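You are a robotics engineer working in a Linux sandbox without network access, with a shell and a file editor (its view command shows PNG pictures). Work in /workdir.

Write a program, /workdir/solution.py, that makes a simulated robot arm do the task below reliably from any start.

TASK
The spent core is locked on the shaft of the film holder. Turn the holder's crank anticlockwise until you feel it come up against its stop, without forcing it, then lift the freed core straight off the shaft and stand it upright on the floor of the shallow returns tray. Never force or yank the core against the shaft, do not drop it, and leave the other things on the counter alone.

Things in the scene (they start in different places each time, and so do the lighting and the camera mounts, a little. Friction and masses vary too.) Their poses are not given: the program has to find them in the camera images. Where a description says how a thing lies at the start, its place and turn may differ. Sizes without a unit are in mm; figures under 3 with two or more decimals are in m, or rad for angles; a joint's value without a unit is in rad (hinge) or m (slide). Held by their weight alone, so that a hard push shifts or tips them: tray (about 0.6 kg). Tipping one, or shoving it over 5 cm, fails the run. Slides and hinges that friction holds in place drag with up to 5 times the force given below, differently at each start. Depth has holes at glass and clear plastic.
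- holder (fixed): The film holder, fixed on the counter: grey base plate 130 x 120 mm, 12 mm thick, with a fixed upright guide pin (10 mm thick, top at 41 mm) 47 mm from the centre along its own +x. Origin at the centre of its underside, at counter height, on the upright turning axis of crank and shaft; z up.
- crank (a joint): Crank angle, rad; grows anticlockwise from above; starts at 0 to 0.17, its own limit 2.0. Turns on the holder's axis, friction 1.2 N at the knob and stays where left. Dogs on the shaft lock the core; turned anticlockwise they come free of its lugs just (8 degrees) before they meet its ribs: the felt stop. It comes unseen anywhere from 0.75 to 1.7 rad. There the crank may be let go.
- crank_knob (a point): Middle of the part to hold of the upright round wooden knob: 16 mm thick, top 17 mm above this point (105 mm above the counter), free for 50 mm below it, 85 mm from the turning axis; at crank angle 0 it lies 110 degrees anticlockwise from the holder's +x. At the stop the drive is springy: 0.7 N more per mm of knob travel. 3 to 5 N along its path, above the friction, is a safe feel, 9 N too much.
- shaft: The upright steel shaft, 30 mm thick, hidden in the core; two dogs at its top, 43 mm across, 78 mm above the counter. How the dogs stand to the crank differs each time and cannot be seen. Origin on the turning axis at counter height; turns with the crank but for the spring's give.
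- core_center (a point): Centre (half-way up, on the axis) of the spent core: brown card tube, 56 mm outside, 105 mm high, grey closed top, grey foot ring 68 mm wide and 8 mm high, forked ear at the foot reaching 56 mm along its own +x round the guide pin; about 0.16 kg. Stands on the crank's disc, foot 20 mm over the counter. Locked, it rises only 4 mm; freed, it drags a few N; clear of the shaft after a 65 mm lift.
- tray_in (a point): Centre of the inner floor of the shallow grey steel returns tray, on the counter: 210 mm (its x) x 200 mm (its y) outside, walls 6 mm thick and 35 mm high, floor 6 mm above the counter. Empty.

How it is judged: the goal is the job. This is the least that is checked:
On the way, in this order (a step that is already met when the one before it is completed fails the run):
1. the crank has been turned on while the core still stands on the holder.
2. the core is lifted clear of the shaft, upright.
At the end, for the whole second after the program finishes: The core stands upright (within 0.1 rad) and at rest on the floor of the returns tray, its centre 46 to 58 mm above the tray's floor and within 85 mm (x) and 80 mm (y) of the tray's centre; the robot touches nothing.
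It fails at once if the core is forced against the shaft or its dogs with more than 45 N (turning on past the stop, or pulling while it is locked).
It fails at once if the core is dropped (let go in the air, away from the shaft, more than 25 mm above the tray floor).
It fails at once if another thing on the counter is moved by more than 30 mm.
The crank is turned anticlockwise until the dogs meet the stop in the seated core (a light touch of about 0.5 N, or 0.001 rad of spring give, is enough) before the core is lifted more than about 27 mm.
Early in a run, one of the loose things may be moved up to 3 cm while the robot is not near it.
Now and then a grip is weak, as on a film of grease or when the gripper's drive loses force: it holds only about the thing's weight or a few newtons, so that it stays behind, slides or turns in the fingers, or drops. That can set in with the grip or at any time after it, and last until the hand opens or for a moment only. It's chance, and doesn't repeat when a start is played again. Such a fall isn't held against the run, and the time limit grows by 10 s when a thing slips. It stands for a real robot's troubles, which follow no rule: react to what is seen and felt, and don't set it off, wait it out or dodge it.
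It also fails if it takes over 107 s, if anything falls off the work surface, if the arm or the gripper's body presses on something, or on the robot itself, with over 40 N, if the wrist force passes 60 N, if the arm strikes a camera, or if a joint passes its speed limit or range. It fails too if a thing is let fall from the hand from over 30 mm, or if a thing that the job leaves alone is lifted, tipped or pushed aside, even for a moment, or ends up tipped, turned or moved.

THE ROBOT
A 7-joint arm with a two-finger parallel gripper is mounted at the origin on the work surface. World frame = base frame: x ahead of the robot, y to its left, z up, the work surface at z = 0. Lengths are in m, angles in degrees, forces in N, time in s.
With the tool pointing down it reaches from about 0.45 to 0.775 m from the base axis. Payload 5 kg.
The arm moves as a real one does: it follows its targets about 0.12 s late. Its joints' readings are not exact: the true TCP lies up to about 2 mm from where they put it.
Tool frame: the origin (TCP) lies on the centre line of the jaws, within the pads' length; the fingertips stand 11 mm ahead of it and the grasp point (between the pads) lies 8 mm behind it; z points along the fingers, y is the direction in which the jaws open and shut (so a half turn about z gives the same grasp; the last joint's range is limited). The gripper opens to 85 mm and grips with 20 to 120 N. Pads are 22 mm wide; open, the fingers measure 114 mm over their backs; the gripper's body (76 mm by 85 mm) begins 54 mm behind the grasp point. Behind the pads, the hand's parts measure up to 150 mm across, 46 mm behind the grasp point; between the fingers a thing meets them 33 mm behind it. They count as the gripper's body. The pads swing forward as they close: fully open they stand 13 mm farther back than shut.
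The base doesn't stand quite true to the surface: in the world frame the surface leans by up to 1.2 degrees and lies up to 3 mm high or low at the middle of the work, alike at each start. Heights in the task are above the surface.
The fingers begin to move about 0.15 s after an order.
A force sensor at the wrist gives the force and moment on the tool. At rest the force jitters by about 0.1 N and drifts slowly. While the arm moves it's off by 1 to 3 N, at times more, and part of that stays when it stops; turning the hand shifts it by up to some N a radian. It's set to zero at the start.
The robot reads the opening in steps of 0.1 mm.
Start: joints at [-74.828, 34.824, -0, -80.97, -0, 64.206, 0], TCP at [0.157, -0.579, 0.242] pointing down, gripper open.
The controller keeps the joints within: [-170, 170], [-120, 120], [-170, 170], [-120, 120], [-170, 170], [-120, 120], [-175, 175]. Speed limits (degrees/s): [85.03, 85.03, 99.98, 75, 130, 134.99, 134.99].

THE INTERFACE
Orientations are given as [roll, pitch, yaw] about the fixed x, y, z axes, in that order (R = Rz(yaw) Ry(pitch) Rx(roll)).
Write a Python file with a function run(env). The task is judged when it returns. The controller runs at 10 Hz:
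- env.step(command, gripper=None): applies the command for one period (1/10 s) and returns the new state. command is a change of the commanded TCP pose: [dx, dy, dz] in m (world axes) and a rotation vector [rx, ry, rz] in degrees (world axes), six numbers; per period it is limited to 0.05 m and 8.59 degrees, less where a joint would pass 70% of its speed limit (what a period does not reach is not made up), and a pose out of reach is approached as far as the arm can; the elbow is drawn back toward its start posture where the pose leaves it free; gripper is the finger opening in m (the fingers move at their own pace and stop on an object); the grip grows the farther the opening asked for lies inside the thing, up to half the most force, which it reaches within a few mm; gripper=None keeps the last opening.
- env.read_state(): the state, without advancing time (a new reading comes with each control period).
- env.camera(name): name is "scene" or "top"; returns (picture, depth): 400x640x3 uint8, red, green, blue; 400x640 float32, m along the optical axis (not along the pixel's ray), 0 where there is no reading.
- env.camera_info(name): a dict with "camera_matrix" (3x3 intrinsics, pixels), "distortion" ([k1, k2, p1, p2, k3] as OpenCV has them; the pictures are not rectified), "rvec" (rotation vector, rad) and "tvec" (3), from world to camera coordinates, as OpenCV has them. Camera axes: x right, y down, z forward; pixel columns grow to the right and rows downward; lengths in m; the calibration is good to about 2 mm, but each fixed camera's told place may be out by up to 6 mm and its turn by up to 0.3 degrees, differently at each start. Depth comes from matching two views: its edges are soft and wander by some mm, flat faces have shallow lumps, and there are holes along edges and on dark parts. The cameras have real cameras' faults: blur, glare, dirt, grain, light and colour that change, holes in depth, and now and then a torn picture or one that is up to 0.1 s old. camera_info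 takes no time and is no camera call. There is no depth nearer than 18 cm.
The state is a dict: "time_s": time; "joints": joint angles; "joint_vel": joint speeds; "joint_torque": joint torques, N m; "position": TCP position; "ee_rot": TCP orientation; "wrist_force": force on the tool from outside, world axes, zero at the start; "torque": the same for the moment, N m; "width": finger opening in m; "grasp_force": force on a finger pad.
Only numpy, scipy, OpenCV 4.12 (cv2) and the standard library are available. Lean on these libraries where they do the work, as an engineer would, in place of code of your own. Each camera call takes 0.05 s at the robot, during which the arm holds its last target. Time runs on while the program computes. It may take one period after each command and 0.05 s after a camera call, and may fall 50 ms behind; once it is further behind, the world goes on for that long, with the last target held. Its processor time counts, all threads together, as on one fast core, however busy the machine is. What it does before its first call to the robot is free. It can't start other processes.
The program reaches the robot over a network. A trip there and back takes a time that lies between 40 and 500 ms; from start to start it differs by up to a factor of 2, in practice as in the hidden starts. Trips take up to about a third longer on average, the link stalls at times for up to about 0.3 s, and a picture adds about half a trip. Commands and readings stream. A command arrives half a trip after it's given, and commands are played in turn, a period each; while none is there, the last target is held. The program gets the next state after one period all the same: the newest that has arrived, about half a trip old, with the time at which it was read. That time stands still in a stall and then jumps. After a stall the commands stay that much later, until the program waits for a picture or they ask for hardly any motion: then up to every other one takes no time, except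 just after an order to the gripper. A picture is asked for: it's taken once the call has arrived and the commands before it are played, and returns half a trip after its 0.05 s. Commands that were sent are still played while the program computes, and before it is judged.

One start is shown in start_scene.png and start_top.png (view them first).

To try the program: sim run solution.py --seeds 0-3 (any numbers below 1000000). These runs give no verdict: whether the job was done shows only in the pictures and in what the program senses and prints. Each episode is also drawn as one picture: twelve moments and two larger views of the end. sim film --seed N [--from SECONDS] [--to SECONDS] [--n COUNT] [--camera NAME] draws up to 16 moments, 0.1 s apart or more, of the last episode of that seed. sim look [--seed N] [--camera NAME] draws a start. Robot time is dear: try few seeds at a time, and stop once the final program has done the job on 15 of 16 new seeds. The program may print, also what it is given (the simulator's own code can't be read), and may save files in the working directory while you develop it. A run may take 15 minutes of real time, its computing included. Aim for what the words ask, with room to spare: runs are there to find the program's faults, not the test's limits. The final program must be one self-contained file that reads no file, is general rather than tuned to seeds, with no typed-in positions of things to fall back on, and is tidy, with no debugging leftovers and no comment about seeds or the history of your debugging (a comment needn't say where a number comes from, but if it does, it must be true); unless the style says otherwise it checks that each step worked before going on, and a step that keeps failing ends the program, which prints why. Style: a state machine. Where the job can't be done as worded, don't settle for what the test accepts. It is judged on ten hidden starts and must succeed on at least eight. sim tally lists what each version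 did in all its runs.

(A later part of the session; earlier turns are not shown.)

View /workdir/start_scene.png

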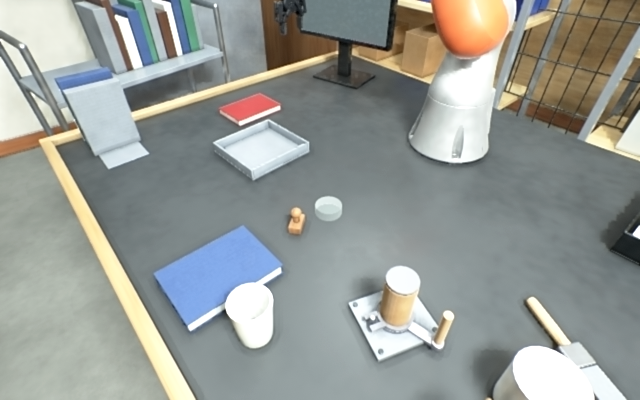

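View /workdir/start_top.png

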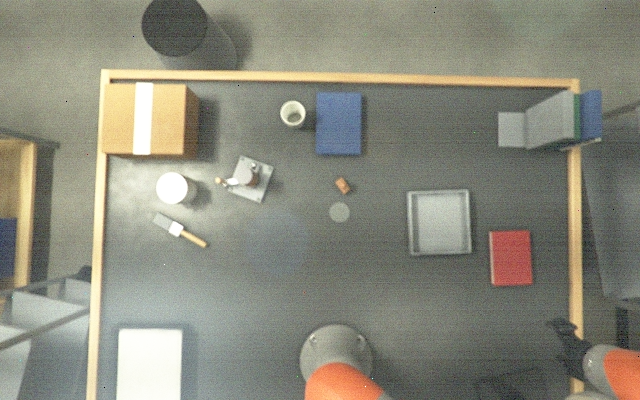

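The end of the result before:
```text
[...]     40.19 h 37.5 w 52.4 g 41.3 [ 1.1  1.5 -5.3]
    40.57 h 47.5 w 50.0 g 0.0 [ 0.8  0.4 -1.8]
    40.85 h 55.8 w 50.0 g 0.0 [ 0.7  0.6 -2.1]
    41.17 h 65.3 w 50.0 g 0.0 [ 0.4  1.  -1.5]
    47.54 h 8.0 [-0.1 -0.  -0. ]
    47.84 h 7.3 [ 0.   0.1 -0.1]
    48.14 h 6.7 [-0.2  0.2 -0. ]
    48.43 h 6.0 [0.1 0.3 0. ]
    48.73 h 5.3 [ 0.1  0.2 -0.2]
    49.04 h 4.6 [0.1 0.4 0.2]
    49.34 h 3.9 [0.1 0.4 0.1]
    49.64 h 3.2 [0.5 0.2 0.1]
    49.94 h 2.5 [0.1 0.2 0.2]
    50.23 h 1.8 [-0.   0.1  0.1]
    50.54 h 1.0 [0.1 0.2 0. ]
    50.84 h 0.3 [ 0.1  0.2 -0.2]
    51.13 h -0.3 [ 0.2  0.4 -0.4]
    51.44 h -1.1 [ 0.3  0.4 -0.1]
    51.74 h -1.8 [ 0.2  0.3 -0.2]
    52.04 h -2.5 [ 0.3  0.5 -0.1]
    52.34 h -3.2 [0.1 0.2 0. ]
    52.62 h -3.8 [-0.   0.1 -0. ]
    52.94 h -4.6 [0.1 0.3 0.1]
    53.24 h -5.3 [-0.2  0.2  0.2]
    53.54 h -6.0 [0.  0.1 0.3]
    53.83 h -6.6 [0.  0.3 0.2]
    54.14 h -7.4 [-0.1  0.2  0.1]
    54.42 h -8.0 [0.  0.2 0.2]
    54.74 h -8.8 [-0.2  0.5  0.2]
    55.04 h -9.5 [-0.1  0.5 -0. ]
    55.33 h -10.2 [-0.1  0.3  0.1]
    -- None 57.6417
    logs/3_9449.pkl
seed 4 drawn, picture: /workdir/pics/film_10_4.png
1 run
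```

View /workdir/pics/film_9_0.png

View /workdir/pics/film_10_4.png

```bash
cd /workdir; cat > dump.py <<'E'
import pickle,sys,numpy as np
d=pickle.load(open(sys.argv[1],'rb'));a,b=map(float,sys.argv[2:4]);k=int(sys.argv[4]) if len(sys.argv)>4 else 1
np.set_printoptions(suppress=True,linewidth=200)
for i,(c,g,s) in enumerate(d['log']):
    if a<=s['time_s']<=b and i%k==0: print('%.2f'%s['time_s'],(s['position']*1e3).round(1),'%.1f'%s['ee_rot'][2],s['wrist_force'].round(1),'cmd',g and round(g*1e3,1),'w %.1f g %.1f'%(s['width']*1e3,s['grasp_force']))
E
python3 dump.py logs/2_8389.pkl 7 16; echo; python3 dump.py logs/2_8389.pkl 35 39;echo; python3 dump.py logs/3_9449.pkl 31 35
```

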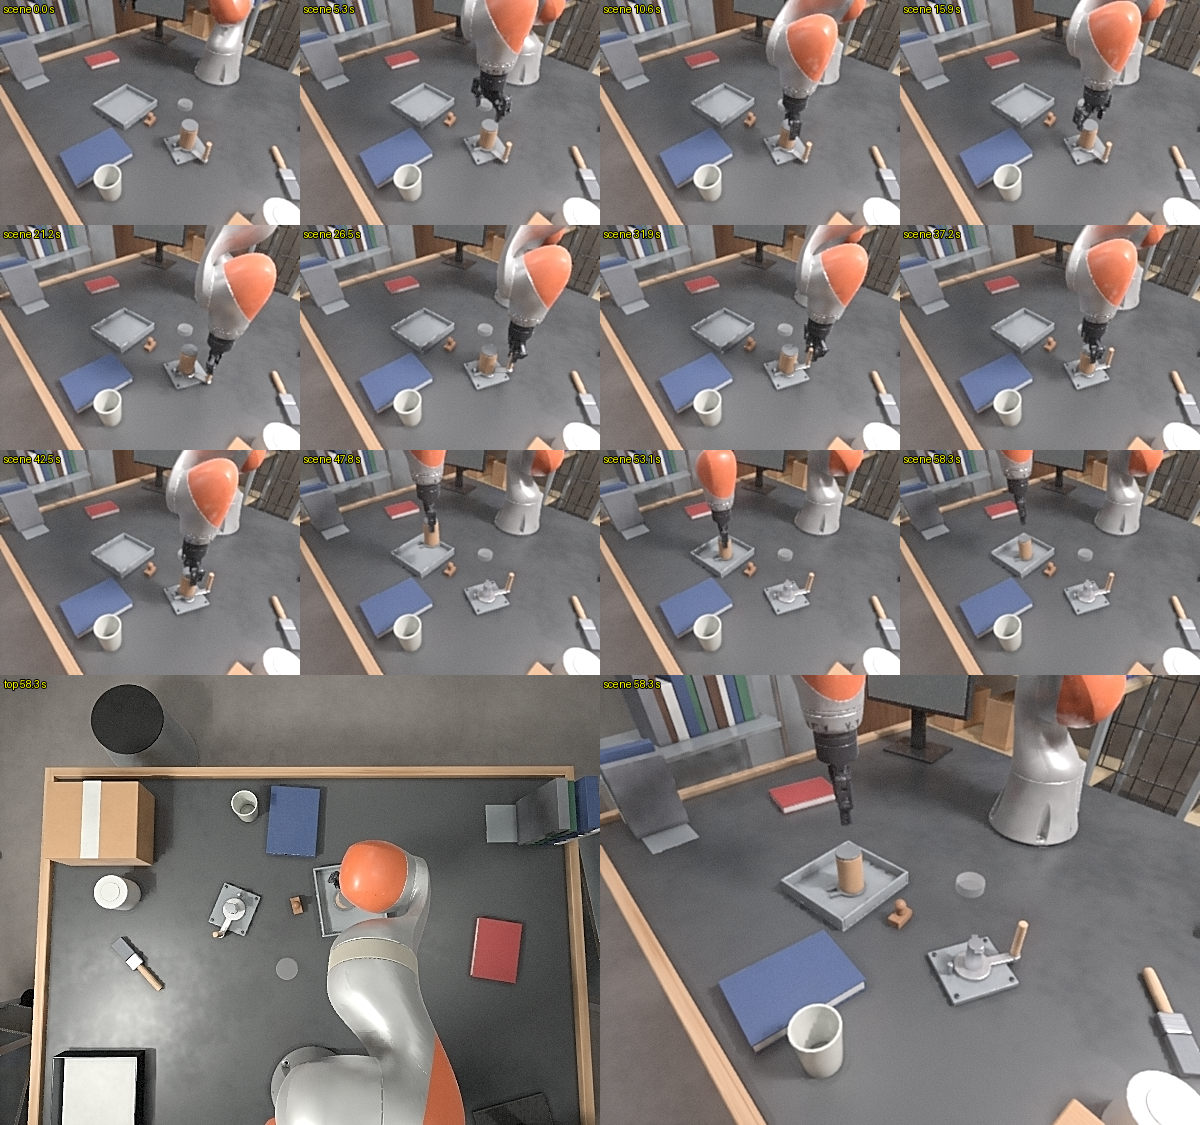

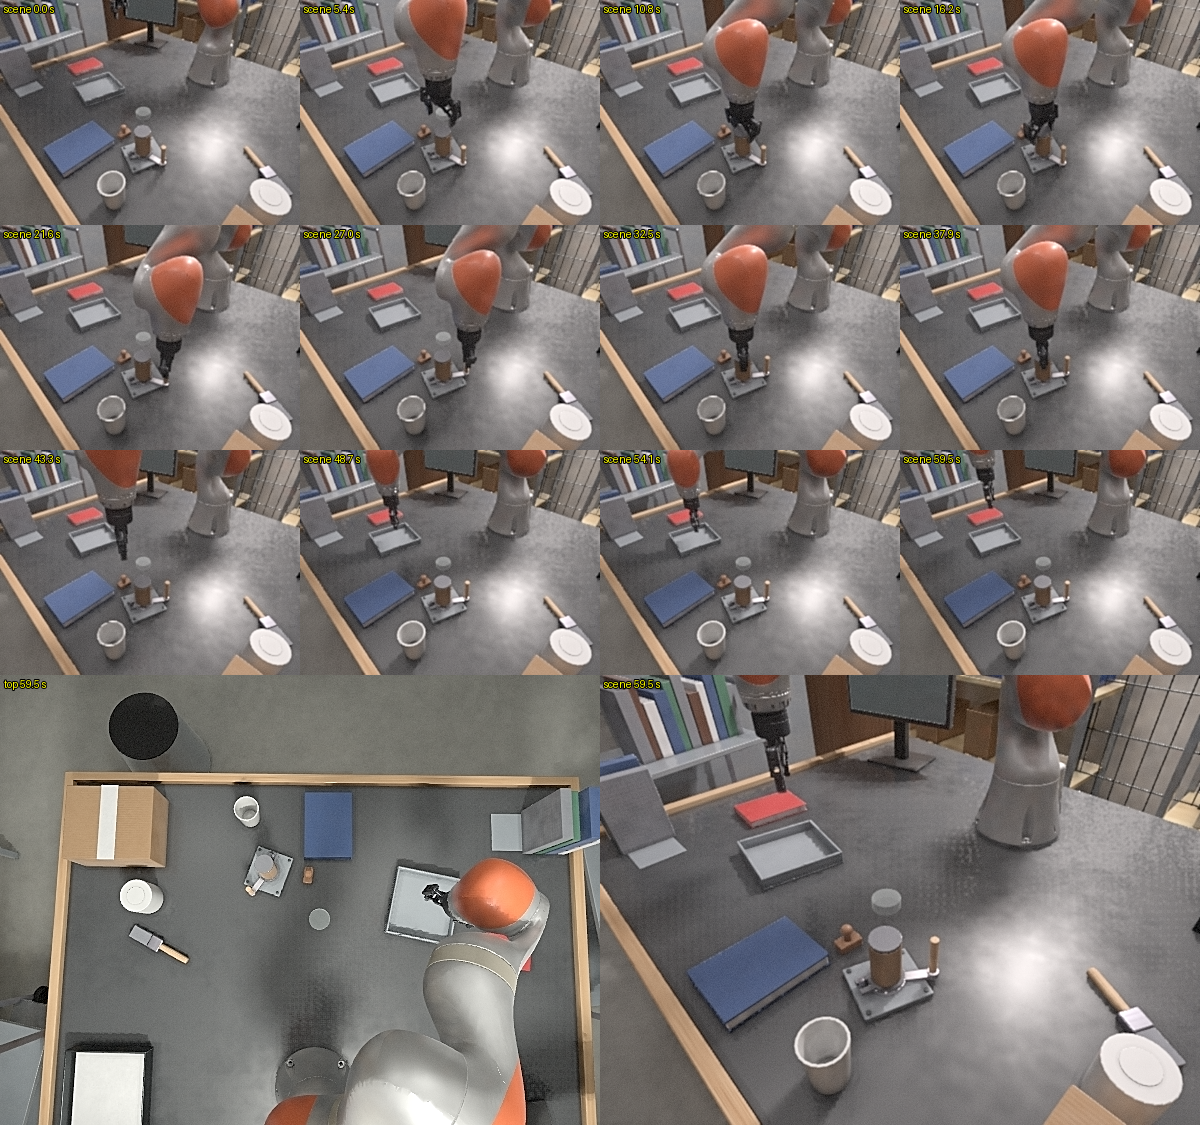

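```text
7.03 [530.8 233.2  94.7] -5.2 [-1.1 -0.2 -0.1] cmd 76.0 w 85.4 g 0.0
7.13 [530.8 233.2  94.7] -5.2 [-1.3 -0.3 -0. ] cmd 76.0 w 85.4 g 0.0
7.25 [530.8 233.2  94.7] -5.2 [-1.2 -0.3 -0.1] cmd 76.0 w 85.4 g 0.0
7.35 [530.8 233.2  94.7] -5.2 [-1.1 -0.1 -0.1] cmd 76.0 w 77.0 g 0.0
7.44 [530.8 233.2  94.7] -5.2 [-1.3 -0.2 -0. ] cmd 75.2 w 76.0 g 0.0
7.54 [530.8 233.2  94.7] -5.2 [-1.1 -0.1  0. ] cmd 74.4 w 76.0 g 0.0
7.62 [530.8 233.2  94.7] -5.2 [-1.2 -0.2 -0.2] cmd 73.6 w 76.0 g 0.0
7.74 [530.8 233.2  94.7] -5.2 [-1.2 -0.2  0. ] cmd 72.8 w 75.2 g 0.0
7.84 [530.8 233.2  94.7] -5.2 [-1.1 -0.3 -0. ] cmd 72.0 w 74.3 g 0.0
7.95 [530.8 233.2  94.7] -5.2 [-1.1 -0.2  0. ] cmd 71.2 w 73.6 g 0.0
8.03 [530.8 233.2  94.7] -5.2 [-1.1 -0.3 -0.1] cmd 70.4 w 72.8 g 0.0
8.14 [530.8 233.2  94.7] -5.2 [-1.2 -0.3  0.1] cmd 69.6 w 72.0 g 0.0
8.24 [530.8 233.2  94.7] -5.2 [-1.2 -0.2  0.1] cmd 68.8 w 71.3 g 0.0
8.33 [530.8 233.2  94.7] -5.2 [-1.1 -0.4 -0.1] cmd 68.0 w 70.4 g 0.0
8.43 [530.8 233.2  94.7] -5.2 [-1.2 -0.3  0. ] cmd 67.2 w 69.6 g 0.0
8.55 [530.8 233.2  94.7] -5.2 [-1.2 -0.2 -0.1] cmd 66.4 w 68.7 g 0.0
8.62 [530.8 233.2  94.7] -5.2 [-1.1 -0.3 -0. ] cmd 65.6 w 68.0 g 0.0
8.75 [530.8 233.2  94.7] -5.2 [-1.2 -0.3 -0.1] cmd 64.8 w 67.2 g 0.0
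8.84 [530.8 233.2  94.7] -5.2 [-1.1 -0.3  0. ] cmd 64.0 w 66.4 g 0.0
8.93 [530.8 233.2  94.7] -5.2 [-1.2 -0.3  0.1] cmd 63.2 w 65.7 g 0.0
9.04 [530.8 233.2  94.7] -5.2 [-1.2 -0.2  0. ] cmd 62.4 w 64.8 g 0.0
9.14 [530.8 233.2  94.7] -5.2 [-1.2  0.3  0.6] cmd 61.6 w 64.0 g 0.2
9.25 [530.8 233.3  94.8] -5.2 [-1.2  0.3  0.7] cmd None w 63.1 g 0.3
9.34 [530.8 233.3  94.8] -5.2 [-1.1  0.3  0.5] cmd None w 62.4 g 0.3
9.43 [530.8 233.3  94.8] -5.2 [-1.1  0.2  0.6] cmd None w 61.6 g 0.3
9.53 [530.8 233.3  94.8] -5.2 [-1.1  0.2  0.5] cmd 85.0 w 61.6 g 0.3
9.64 [530.9 234.3  94.7] -5.2 [-0.5 -1.5  0.2] cmd None w 61.6 g 0.0
9.75 [531.1 236.7  94.7] -5.2 [-1.1 -0.4 -0. ] cmd None w 61.6 g 0.0
9.84 [531.1 237.2  94.7] -5.4 [-1.  -0.4  0.2] cmd None w 69.7 g 0.0
9.94 [531.2 237.4  94.7] -6.3 [-1.3 -0.2 -0.2] cmd None w 83.0 g 0.0
10.03 [531.2 237.4  94.7] -8.2 [-1.   0.5 -0.7] cmd None w 85.0 g 0.0
10.14 [531.2 237.4  94.7] -11.7 [-0.7  0.3 -0.8] cmd None w 85.0 g 0.0
10.25 [531.1 237.4  94.7] -16.6 [-2.1  0.1  0. ] cmd None w 85.0 g 0.0
10.34 [531.1 237.4  94.6] -21.7 [-1.1 -0.6 -0.6] cmd None w 85.0 g 0.0
10.45 [531.1 237.4  94.6] -28.7 [-1.1  0.6 -0.5] cmd None w 85.0 g 0.0
10.53 [531.1 237.4  94.6] -33.9 [-0.7 -0.4  0.5] cmd None w 85.0 g 0.0
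10.62 [531.1 237.4  94.6] -41.4 [ 0.2 -0.7  0.1] cmd None w 85.0 g 0.0
10.73 [531.1 237.4  94.6] -49.7 [ 0.1 -0.7  0.2] cmd None w 85.0 g 0.0
10.83 [531.1 237.4  94.6] -57.5 [-0.8 -0.5 -0.6] cmd None w 85.0 g 0.0
10.94 [531.1 237.4  94.6] -65.6 [ 0.2 -0.6 -0.5] cmd None w 85.0 g 0.0
11.04 [531.1 237.4  94.6] -72.6 [ 0.4 -0.5  0.3] cmd None w 85.0 g 0.0
11.15 [531.1 237.4  94.7] -79.4 [-0.7  0.1 -0.5] cmd None w 85.0 g 0.0
11.23 [531.1 237.4  94.7] -84.0 [-0.3  0.8  0.1] cmd None w 85.0 g 0.0
11.35 [531.1 237.4  94.7] -89.2 [-0.3 -0.2  0.1] cmd None w 85.0 g 0.0
11.42 [531.1 237.4  94.7] -91.4 [ 0.2 -0.8 -0.9] cmd None w 85.0 g 0.0
11.54 [531.2 237.4  94.7] -94.1 [ 0.3 -0.3 -0.5] cmd None w 85.0 g 0.0
11.64 [531.1 237.4  94.7] -94.9 [ 0.2 -0.2  0.4] cmd None w 85.0 g 0.0
11.74 [531.2 237.4  94.7] -95.1 [ 0.4 -0.2  0. ] cmd None w 85.0 g 0.0
11.84 [531.2 237.4  94.7] -95.2 [ 0.3 -0.1 -0.1] cmd None w 85.0 g 0.0
11.93 [531.2 237.4  94.7] -95.2 [ 0.5 -0.1  0. ] cmd None w 85.0 g 0.0
12.05 [531.2 237.4  94.7] -95.2 [ 0.3 -0.  -0.1] cmd 76.0 w 85.0 g 0.0
12.14 [531.2 237.4  94.7] -95.2 [ 0.4 -0.  -0.1] cmd 76.0 w 85.0 g 0.0
12.21 [531.2 237.4  94.7] -95.2 [ 0.3 -0.  -0. ] cmd 76.0 w 85.0 g 0.0
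12.34 [531.2 237.4  94.7] -95.2 [ 0.5 -0.  -0.3] cmd 76.0 w 77.3 g 0.0
12.44 [531.2 237.4  94.7] -95.2 [0.3 0.1 0. ] cmd 75.2 w 76.0 g 0.0
12.53 [531.2 237.4  94.7] -95.2 [0.4 0.1 0. ] cmd 74.4 w 76.0 g 0.0
12.64 [531.2 237.4  94.7] -95.2 [ 0.4 -0.   0. ] cmd 73.6 w 76.0 g 0.0
12.73 [531.2 237.4  94.7] -95.2 [ 0.3  0.  -0. ] cmd 72.8 w 75.2 g 0.0
12.83 [531.2 237.4  94.7] -95.2 [0.4 0.  0.1] cmd 72.0 w 74.5 g 0.0
12.95 [531.2 237.4  94.7] -95.2 [ 0.3 -0.  -0. ] cmd 71.2 w 73.6 g 0.0
13.05 [531.2 237.4  94.7] -95.2 [ 0.4 -0.   0.1] cmd 70.4 w 72.8 g 0.0
13.14 [531.2 237.4  94.7] -95.2 [ 0.5 -0.   0.1] cmd 69.6 w 72.0 g 0.0
13.25 [531.2 237.4  94.7] -95.2 [ 0.4 -0.   0.1] cmd 68.8 w 71.3 g 0.0
13.34 [531.2 237.4  94.7] -95.2 [0.4 0.  0. ] cmd 68.0 w 70.4 g 0.0
13.43 [531.2 237.4  94.7] -95.2 [0.3 0.  0.1] cmd 67.2 w 69.6 g 0.0
13.54 [531.2 237.4  94.7] -95.2 [ 0.3 -0.1 -0. ] cmd 66.4 w 68.7 g 0.0
13.64 [531.2 237.4  94.7] -95.2 [ 0.4 -0.1 -0.1] cmd 65.6 w 68.0 g 0.0
13.72 [531.2 237.4  94.7] -95.2 [ 0.2 -0.1 -0. ] cmd 64.8 w 67.2 g 0.0
13.85 [531.2 237.4  94.7] -95.2 [ 0.4  0.  -0.1] cmd 64.0 w 66.4 g 0.0
13.95 [531.2 237.4  94.7] -95.2 [ 0.3  0.  -0. ] cmd 63.2 w 65.7 g 0.0
14.04 [531.2 237.4  94.7] -95.2 [ 0.4  0.1 -0. ] cmd 62.4 w 64.8 g 0.0
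14.12 [531.2 237.4  94.7] -95.2 [ 0.3  0.  -0.1] cmd 61.6 w 64.0 g 0.0
14.24 [531.2 237.4  94.7] -95.2 [0.4 0.  0. ] cmd 60.8 w 63.1 g 0.0
14.35 [531.2 237.4  94.7] -95.2 [ 0.4 -0.1  0.1] cmd 60.0 w 62.4 g 0.0
14.43 [531.2 237.4  94.7] -95.2 [ 0.4 -0.1 -0.1] cmd 59.2 w 61.6 g 0.0
14.52 [531.2 237.4  94.7] -95.2 [ 0.3  0.  -0. ] cmd 58.4 w 60.9 g 0.0
14.63 [531.2 237.4  94.7] -95.2 [ 0.3 -0.1 -0.1] cmd 57.6 w 60.1 g 0.0
14.73 [531.2 237.4  94.7] -95.2 [ 0.4 -0.   0.1] cmd 56.8 w 59.2 g 0.0
14.84 [531.2 237.4  94.7] -95.2 [ 0.3 -0.1 -0. ] cmd 56.2 w 58.4 g 0.0
14.94 [531.2 237.4  94.7] -95.2 [ 0.7 -0.2  0.5] cmd 56.0 w 57.7 g 0.2
15.03 [531.2 237.4  94.7] -95.2 [ 0.8 -0.2  0.7] cmd None w 56.8 g 0.3
15.15 [531.3 237.4  94.8] -95.2 [-0.1 -0.4  3.6] cmd None w 56.4 g 8.1
15.24 [531.3 237.4  94.9] -95.2 [-0.1 -0.5  4.9] cmd None w 56.1 g 12.7
15.35 [531.3 237.4  94.9] -95.2 [-0.2 -0.6  5.1] cmd 85.0 w 56.1 g 12.7
15.45 [531.5 237.4  94.9] -95.2 [-1.9  0.1  6.6] cmd None w 56.1 g 12.8
15.54 [532.  237.4  94.9] -95.2 [-1.9  0.   6.4] cmd None w 56.1 g 12.8
15.63 [532.1 237.3  95.7] -95.2 [ 0.6 -0.3 -0.6] cmd None w 63.3 g 0.0
15.75 [532.  237.3 101.9] -95.2 [ 1.3 -0.3 -1.2] cmd None w 79.2 g 0.0
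15.84 [532.  237.5 112.2] -95.2 [ 0.8  0.5 -1. ] cmd None w 85.0 g 0.0
15.94 [532.  237.7 126.8] -95.2 [ 0.5  0.2 -0.6] cmd None w 85.0 g 0.0

35.07 [532.1 237.3  95.2] -28.6 [-0.7 -0.  -0.5] cmd None w 85.0 g 0.0
35.15 [532.1 237.3  94.8] -28.6 [-0.6 -0.2 -0.2] cmd None w 85.0 g 0.0
35.27 [532.2 237.3  94.7] -28.6 [-0.9  0.  -0.1] cmd None w 85.0 g 0.0
35.37 [532.2 237.3  94.7] -28.6 [-0.7  0.1  0. ] cmd None w 85.0 g 0.0
35.47 [532.2 237.3  94.7] -28.6 [-0.9 -0.1 -0.1] cmd 64.0 w 85.0 g 0.0
35.58 [532.2 237.3  94.7] -28.6 [-0.8  0.  -0. ] cmd 64.0 w 85.0 g 0.0
35.66 [532.2 237.3  94.7] -28.6 [-0.8  0.  -0.1] cmd 64.0 w 85.0 g 0.0
35.73 [532.2 237.3  94.7] -28.6 [-0.7 -0.   0. ] cmd 64.0 w 79.4 g 0.0
35.87 [532.2 237.3  94.7] -28.6 [-0.8  0.  -0.1] cmd 64.0 w 64.1 g 0.0
35.98 [532.2 237.3  94.7] -28.6 [-0.8 -0.1 -0.1] cmd 63.2 w 64.0 g 0.0
36.07 [532.2 237.3  94.7] -28.6 [-0.7  0.  -0.1] cmd 62.4 w 64.0 g 0.0
36.17 [532.2 237.3  94.7] -28.6 [-0.8 -0.  -0. ] cmd 61.6 w 64.0 g 0.0
36.27 [532.2 237.3  94.7] -28.6 [-0.9 -0.  -0. ] cmd 60.8 w 63.1 g 0.0
36.35 [532.2 237.3  94.7] -28.6 [-0.9 -0.1 -0.1] cmd 60.0 w 62.4 g 0.0
36.48 [532.2 237.3  94.7] -28.6 [-0.7  0.  -0.1] cmd 59.2 w 61.6 g 0.0
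36.57 [532.2 237.3  94.7] -28.6 [-0.9  0.  -0. ] cmd 58.4 w 60.8 g 0.0
36.67 [532.2 237.3  94.7] -28.6 [-0.8  0.  -0.2] cmd 57.6 w 60.1 g 0.0
36.75 [532.1 237.2  94.7] -28.6 [-1.8 -1.4  1.6] cmd 56.8 w 59.2 g 0.8
36.86 [532.  237.   94.7] -28.6 [-3.3 -3.6  4.9] cmd None w 58.5 g 2.2
36.96 [532.  236.9  94.8] -28.6 [-4.7 -5.5  8.4] cmd None w 57.7 g 3.5
37.06 [531.9 236.8  94.8] -28.6 [-5.1 -6.1  9.6] cmd None w 57.0 g 4.3
37.15 [532.  236.8  94.8] -28.6 [-5.2 -6.2  9.6] cmd 57.0 w 57.0 g 4.4
37.24 [531.8 236.6  94.8] -28.6 [-3.2 -2.6  6.2] cmd None w 56.8 g 3.5
37.38 [531.5 236.1  94.8] -28.6 [-0.4  2.   1.4] cmd None w 56.8 g 3.2
37.48 [531.4 236.   94.8] -28.6 [-0.2  2.3  0.8] cmd None w 57.0 g 1.4
37.57 [531.4 235.9  94.8] -28.6 [-0.3  2.3  0.9] cmd None w 57.0 g 1.4
37.66 [531.4 235.9  94.8] -28.6 [-0.3  2.3  1. ] cmd None w 57.0 g 1.4
37.74 [531.4 235.9  94.8] -28.6 [-0.4  2.3  1. ] cmd None w 57.0 g 1.4
37.86 [531.4 235.9  94.8] -28.6 [-0.4  2.3  0.9] cmd 50.0 w 57.0 g 1.4
37.96 [531.4 235.9  94.8] -28.6 [-0.3  2.3  1. ] cmd None w 57.0 g 1.4
38.08 [531.4 235.9  94.8] -28.6 [-0.4  2.4  1. ] cmd None w 57.0 g 1.4
38.16 [531.5 235.9  95.1] -28.6 [-3.3  0.4 12.1] cmd None w 55.3 g 60.8
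38.26 [531.5 235.9  95.1] -28.6 [-3.2  0.5 12.3] cmd None w 55.3 g 60.8
38.36 [531.5 235.9  95.1] -28.6 [-3.2  0.3 12.3] cmd None w 55.3 g 60.8
38.48 [531.5 235.9  95.1] -28.6 [-3.1  0.3 12.3] cmd None w 55.3 g 60.8
38.57 [531.5 235.9  95.1] -28.6 [-3.1  0.4 12.4] cmd None w 55.3 g 60.8
38.65 [531.5 235.9  95.1] -28.6 [-3.1  0.4 12.2] cmd None w 55.3 g 60.8
38.75 [531.5 235.9  95.1] -28.6 [-3.1  0.4 12.2] cmd None w 55.3 g 60.8
38.87 [531.5 235.9  95.1] -28.6 [-3.2  0.4 12.4] cmd None w 55.3 g 60.8
38.97 [531.5 235.9  95.1] -28.6 [-3.1  0.4 12.3] cmd None w 55.3 g 60.8

31.07 [661.3 159.2  93.1] -37.6 [ 0.2 -0.1 -0.2] cmd None w 85.0 g 0.0
31.16 [661.3 159.1  93.1] -37.6 [ 0.4 -0.3 -0.1] cmd None w 85.0 g 0.0
31.27 [661.3 159.1  93.1] -37.6 [ 0.2 -0.2 -0.1] cmd None w 85.0 g 0.0
31.35 [661.3 159.1  93.1] -37.6 [ 0.3 -0.3 -0.2] cmd 64.0 w 85.0 g 0.0
31.47 [661.3 159.1  93.1] -37.6 [ 0.3 -0.2 -0.1] cmd 64.0 w 85.0 g 0.0
31.56 [661.3 159.1  93.1] -37.6 [ 0.1 -0.3 -0.1] cmd 64.0 w 85.0 g 0.0
31.67 [661.3 159.1  93.1] -37.6 [ 0.3 -0.1 -0.1] cmd 64.0 w 71.7 g 0.0
31.77 [661.3 159.1  93.1] -37.6 [ 0.3 -0.1 -0.1] cmd 64.0 w 64.0 g 0.0
31.87 [661.3 159.1  93.1] -37.6 [ 0.3 -0.2 -0.1] cmd 63.2 w 64.0 g 0.0
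31.96 [661.3 159.1  93.1] -37.6 [ 0.2 -0.2 -0.1] cmd 62.4 w 64.0 g 0.0
32.06 [661.3 159.1  93.1] -37.6 [ 0.2 -0.2 -0.2] cmd 61.6 w 64.0 g 0.0
32.17 [661.3 159.1  93.1] -37.6 [ 0.1 -0.3 -0.2] cmd 60.8 w 62.7 g 0.0
32.27 [661.3 159.1  93.1] -37.6 [ 0.3 -0.2 -0.2] cmd 60.0 w 62.0 g 0.0
32.35 [661.3 159.1  93.1] -37.6 [ 0.2 -0.3 -0.2] cmd 59.2 w 61.6 g 0.0
32.47 [661.3 159.1  93.1] -37.6 [ 0.2 -0.2 -0.2] cmd 58.4 w 60.5 g 0.0
32.56 [661.3 159.1  93.1] -37.6 [ 0.3 -0.3 -0.2] cmd 57.6 w 60.1 g 0.0
32.67 [661.3 159.1  93.1] -37.6 [ 0.3 -0.2 -0.3] cmd 56.8 w 58.8 g 0.0
32.74 [661.3 159.1  93.1] -37.6 [ 0.2 -0.1 -0.2] cmd 56.2 w 58.4 g 0.0
32.85 [661.3 159.   93.1] -37.6 [-1.5 -1.6  2.3] cmd 56.0 w 57.7 g 1.1
32.96 [661.1 158.8  93.2] -37.6 [-3.9 -4.1  6.1] cmd None w 56.8 g 2.8
33.07 [661.  158.7  93.2] -37.6 [-7.5 -6.8 11.3] cmd None w 56.3 g 5.0
33.17 [661.  158.6  93.2] -37.6 [-7.1 -6.4 10.6] cmd None w 56.1 g 5.0
33.24 [661.  158.6  93.2] -37.6 [-6.9 -6.4 10.6] cmd 57.0 w 56.1 g 4.9
33.37 [660.8 158.3  93.2] -37.6 [-2.9 -3.2  6.7] cmd None w 56.0 g 4.1
33.46 [660.8 158.2  93.2] -37.6 [-1.6 -1.7  4.9] cmd None w 56.0 g 4.0
33.57 [660.7 158.3  93.1] -37.6 [ 0.3 -0.1 -0.1] cmd None w 57.0 g 0.0
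33.67 [660.7 158.3  93.1] -37.6 [ 0.3 -0.1  0. ] cmd None w 57.0 g 0.0
33.77 [660.7 158.3  93.1] -37.6 [ 0.3 -0.   0. ] cmd 50.0 w 57.0 g 0.0
33.84 [660.7 158.3  93.1] -37.6 [ 0.4 -0.1 -0.1] cmd None w 57.0 g 0.0
33.84 [660.7 158.3  93.1] -37.6 [ 0.4 -0.1 -0.1] cmd None w 57.0 g 0.0
34.06 [660.7 158.3  93.3] -37.6 [-1.9 -1.3  6.6] cmd None w 55.2 g 62.1
34.16 [660.7 158.2  93.2] -37.6 [-2.1 -1.6  5.3] cmd None w 55.2 g 63.4
34.27 [660.7 158.2  93.2] -37.6 [-2.1 -1.6  5.5] cmd None w 55.2 g 63.4
34.37 [660.6 158.2  93.1] -37.6 [-1.5 -1.4  3.3] cmd None w 55.4 g 41.7
34.47 [660.6 158.2  93.1] -37.6 [-1.5 -1.2  3.3] cmd None w 55.4 g 41.4
34.57 [660.6 158.2  93.1] -37.6 [-1.6 -1.2  3.4] cmd None w 55.4 g 41.4
34.64 [660.6 158.2  93.1] -37.6 [-1.5 -1.1  3.4] cmd None w 55.4 g 41.4
34.77 [660.6 158.2  93.1] -37.6 [-1.5 -1.1  3.4] cmd None w 55.4 g 41.4
34.87 [660.6 158.2  93.1] -37.6 [-1.5 -1.2  3.4] cmd None w 55.4 g 41.4
34.97 [660.6 158.2  93.1] -37.6 [-1.4 -1.2  3. ] cmd None w 55.4 g 41.4
```

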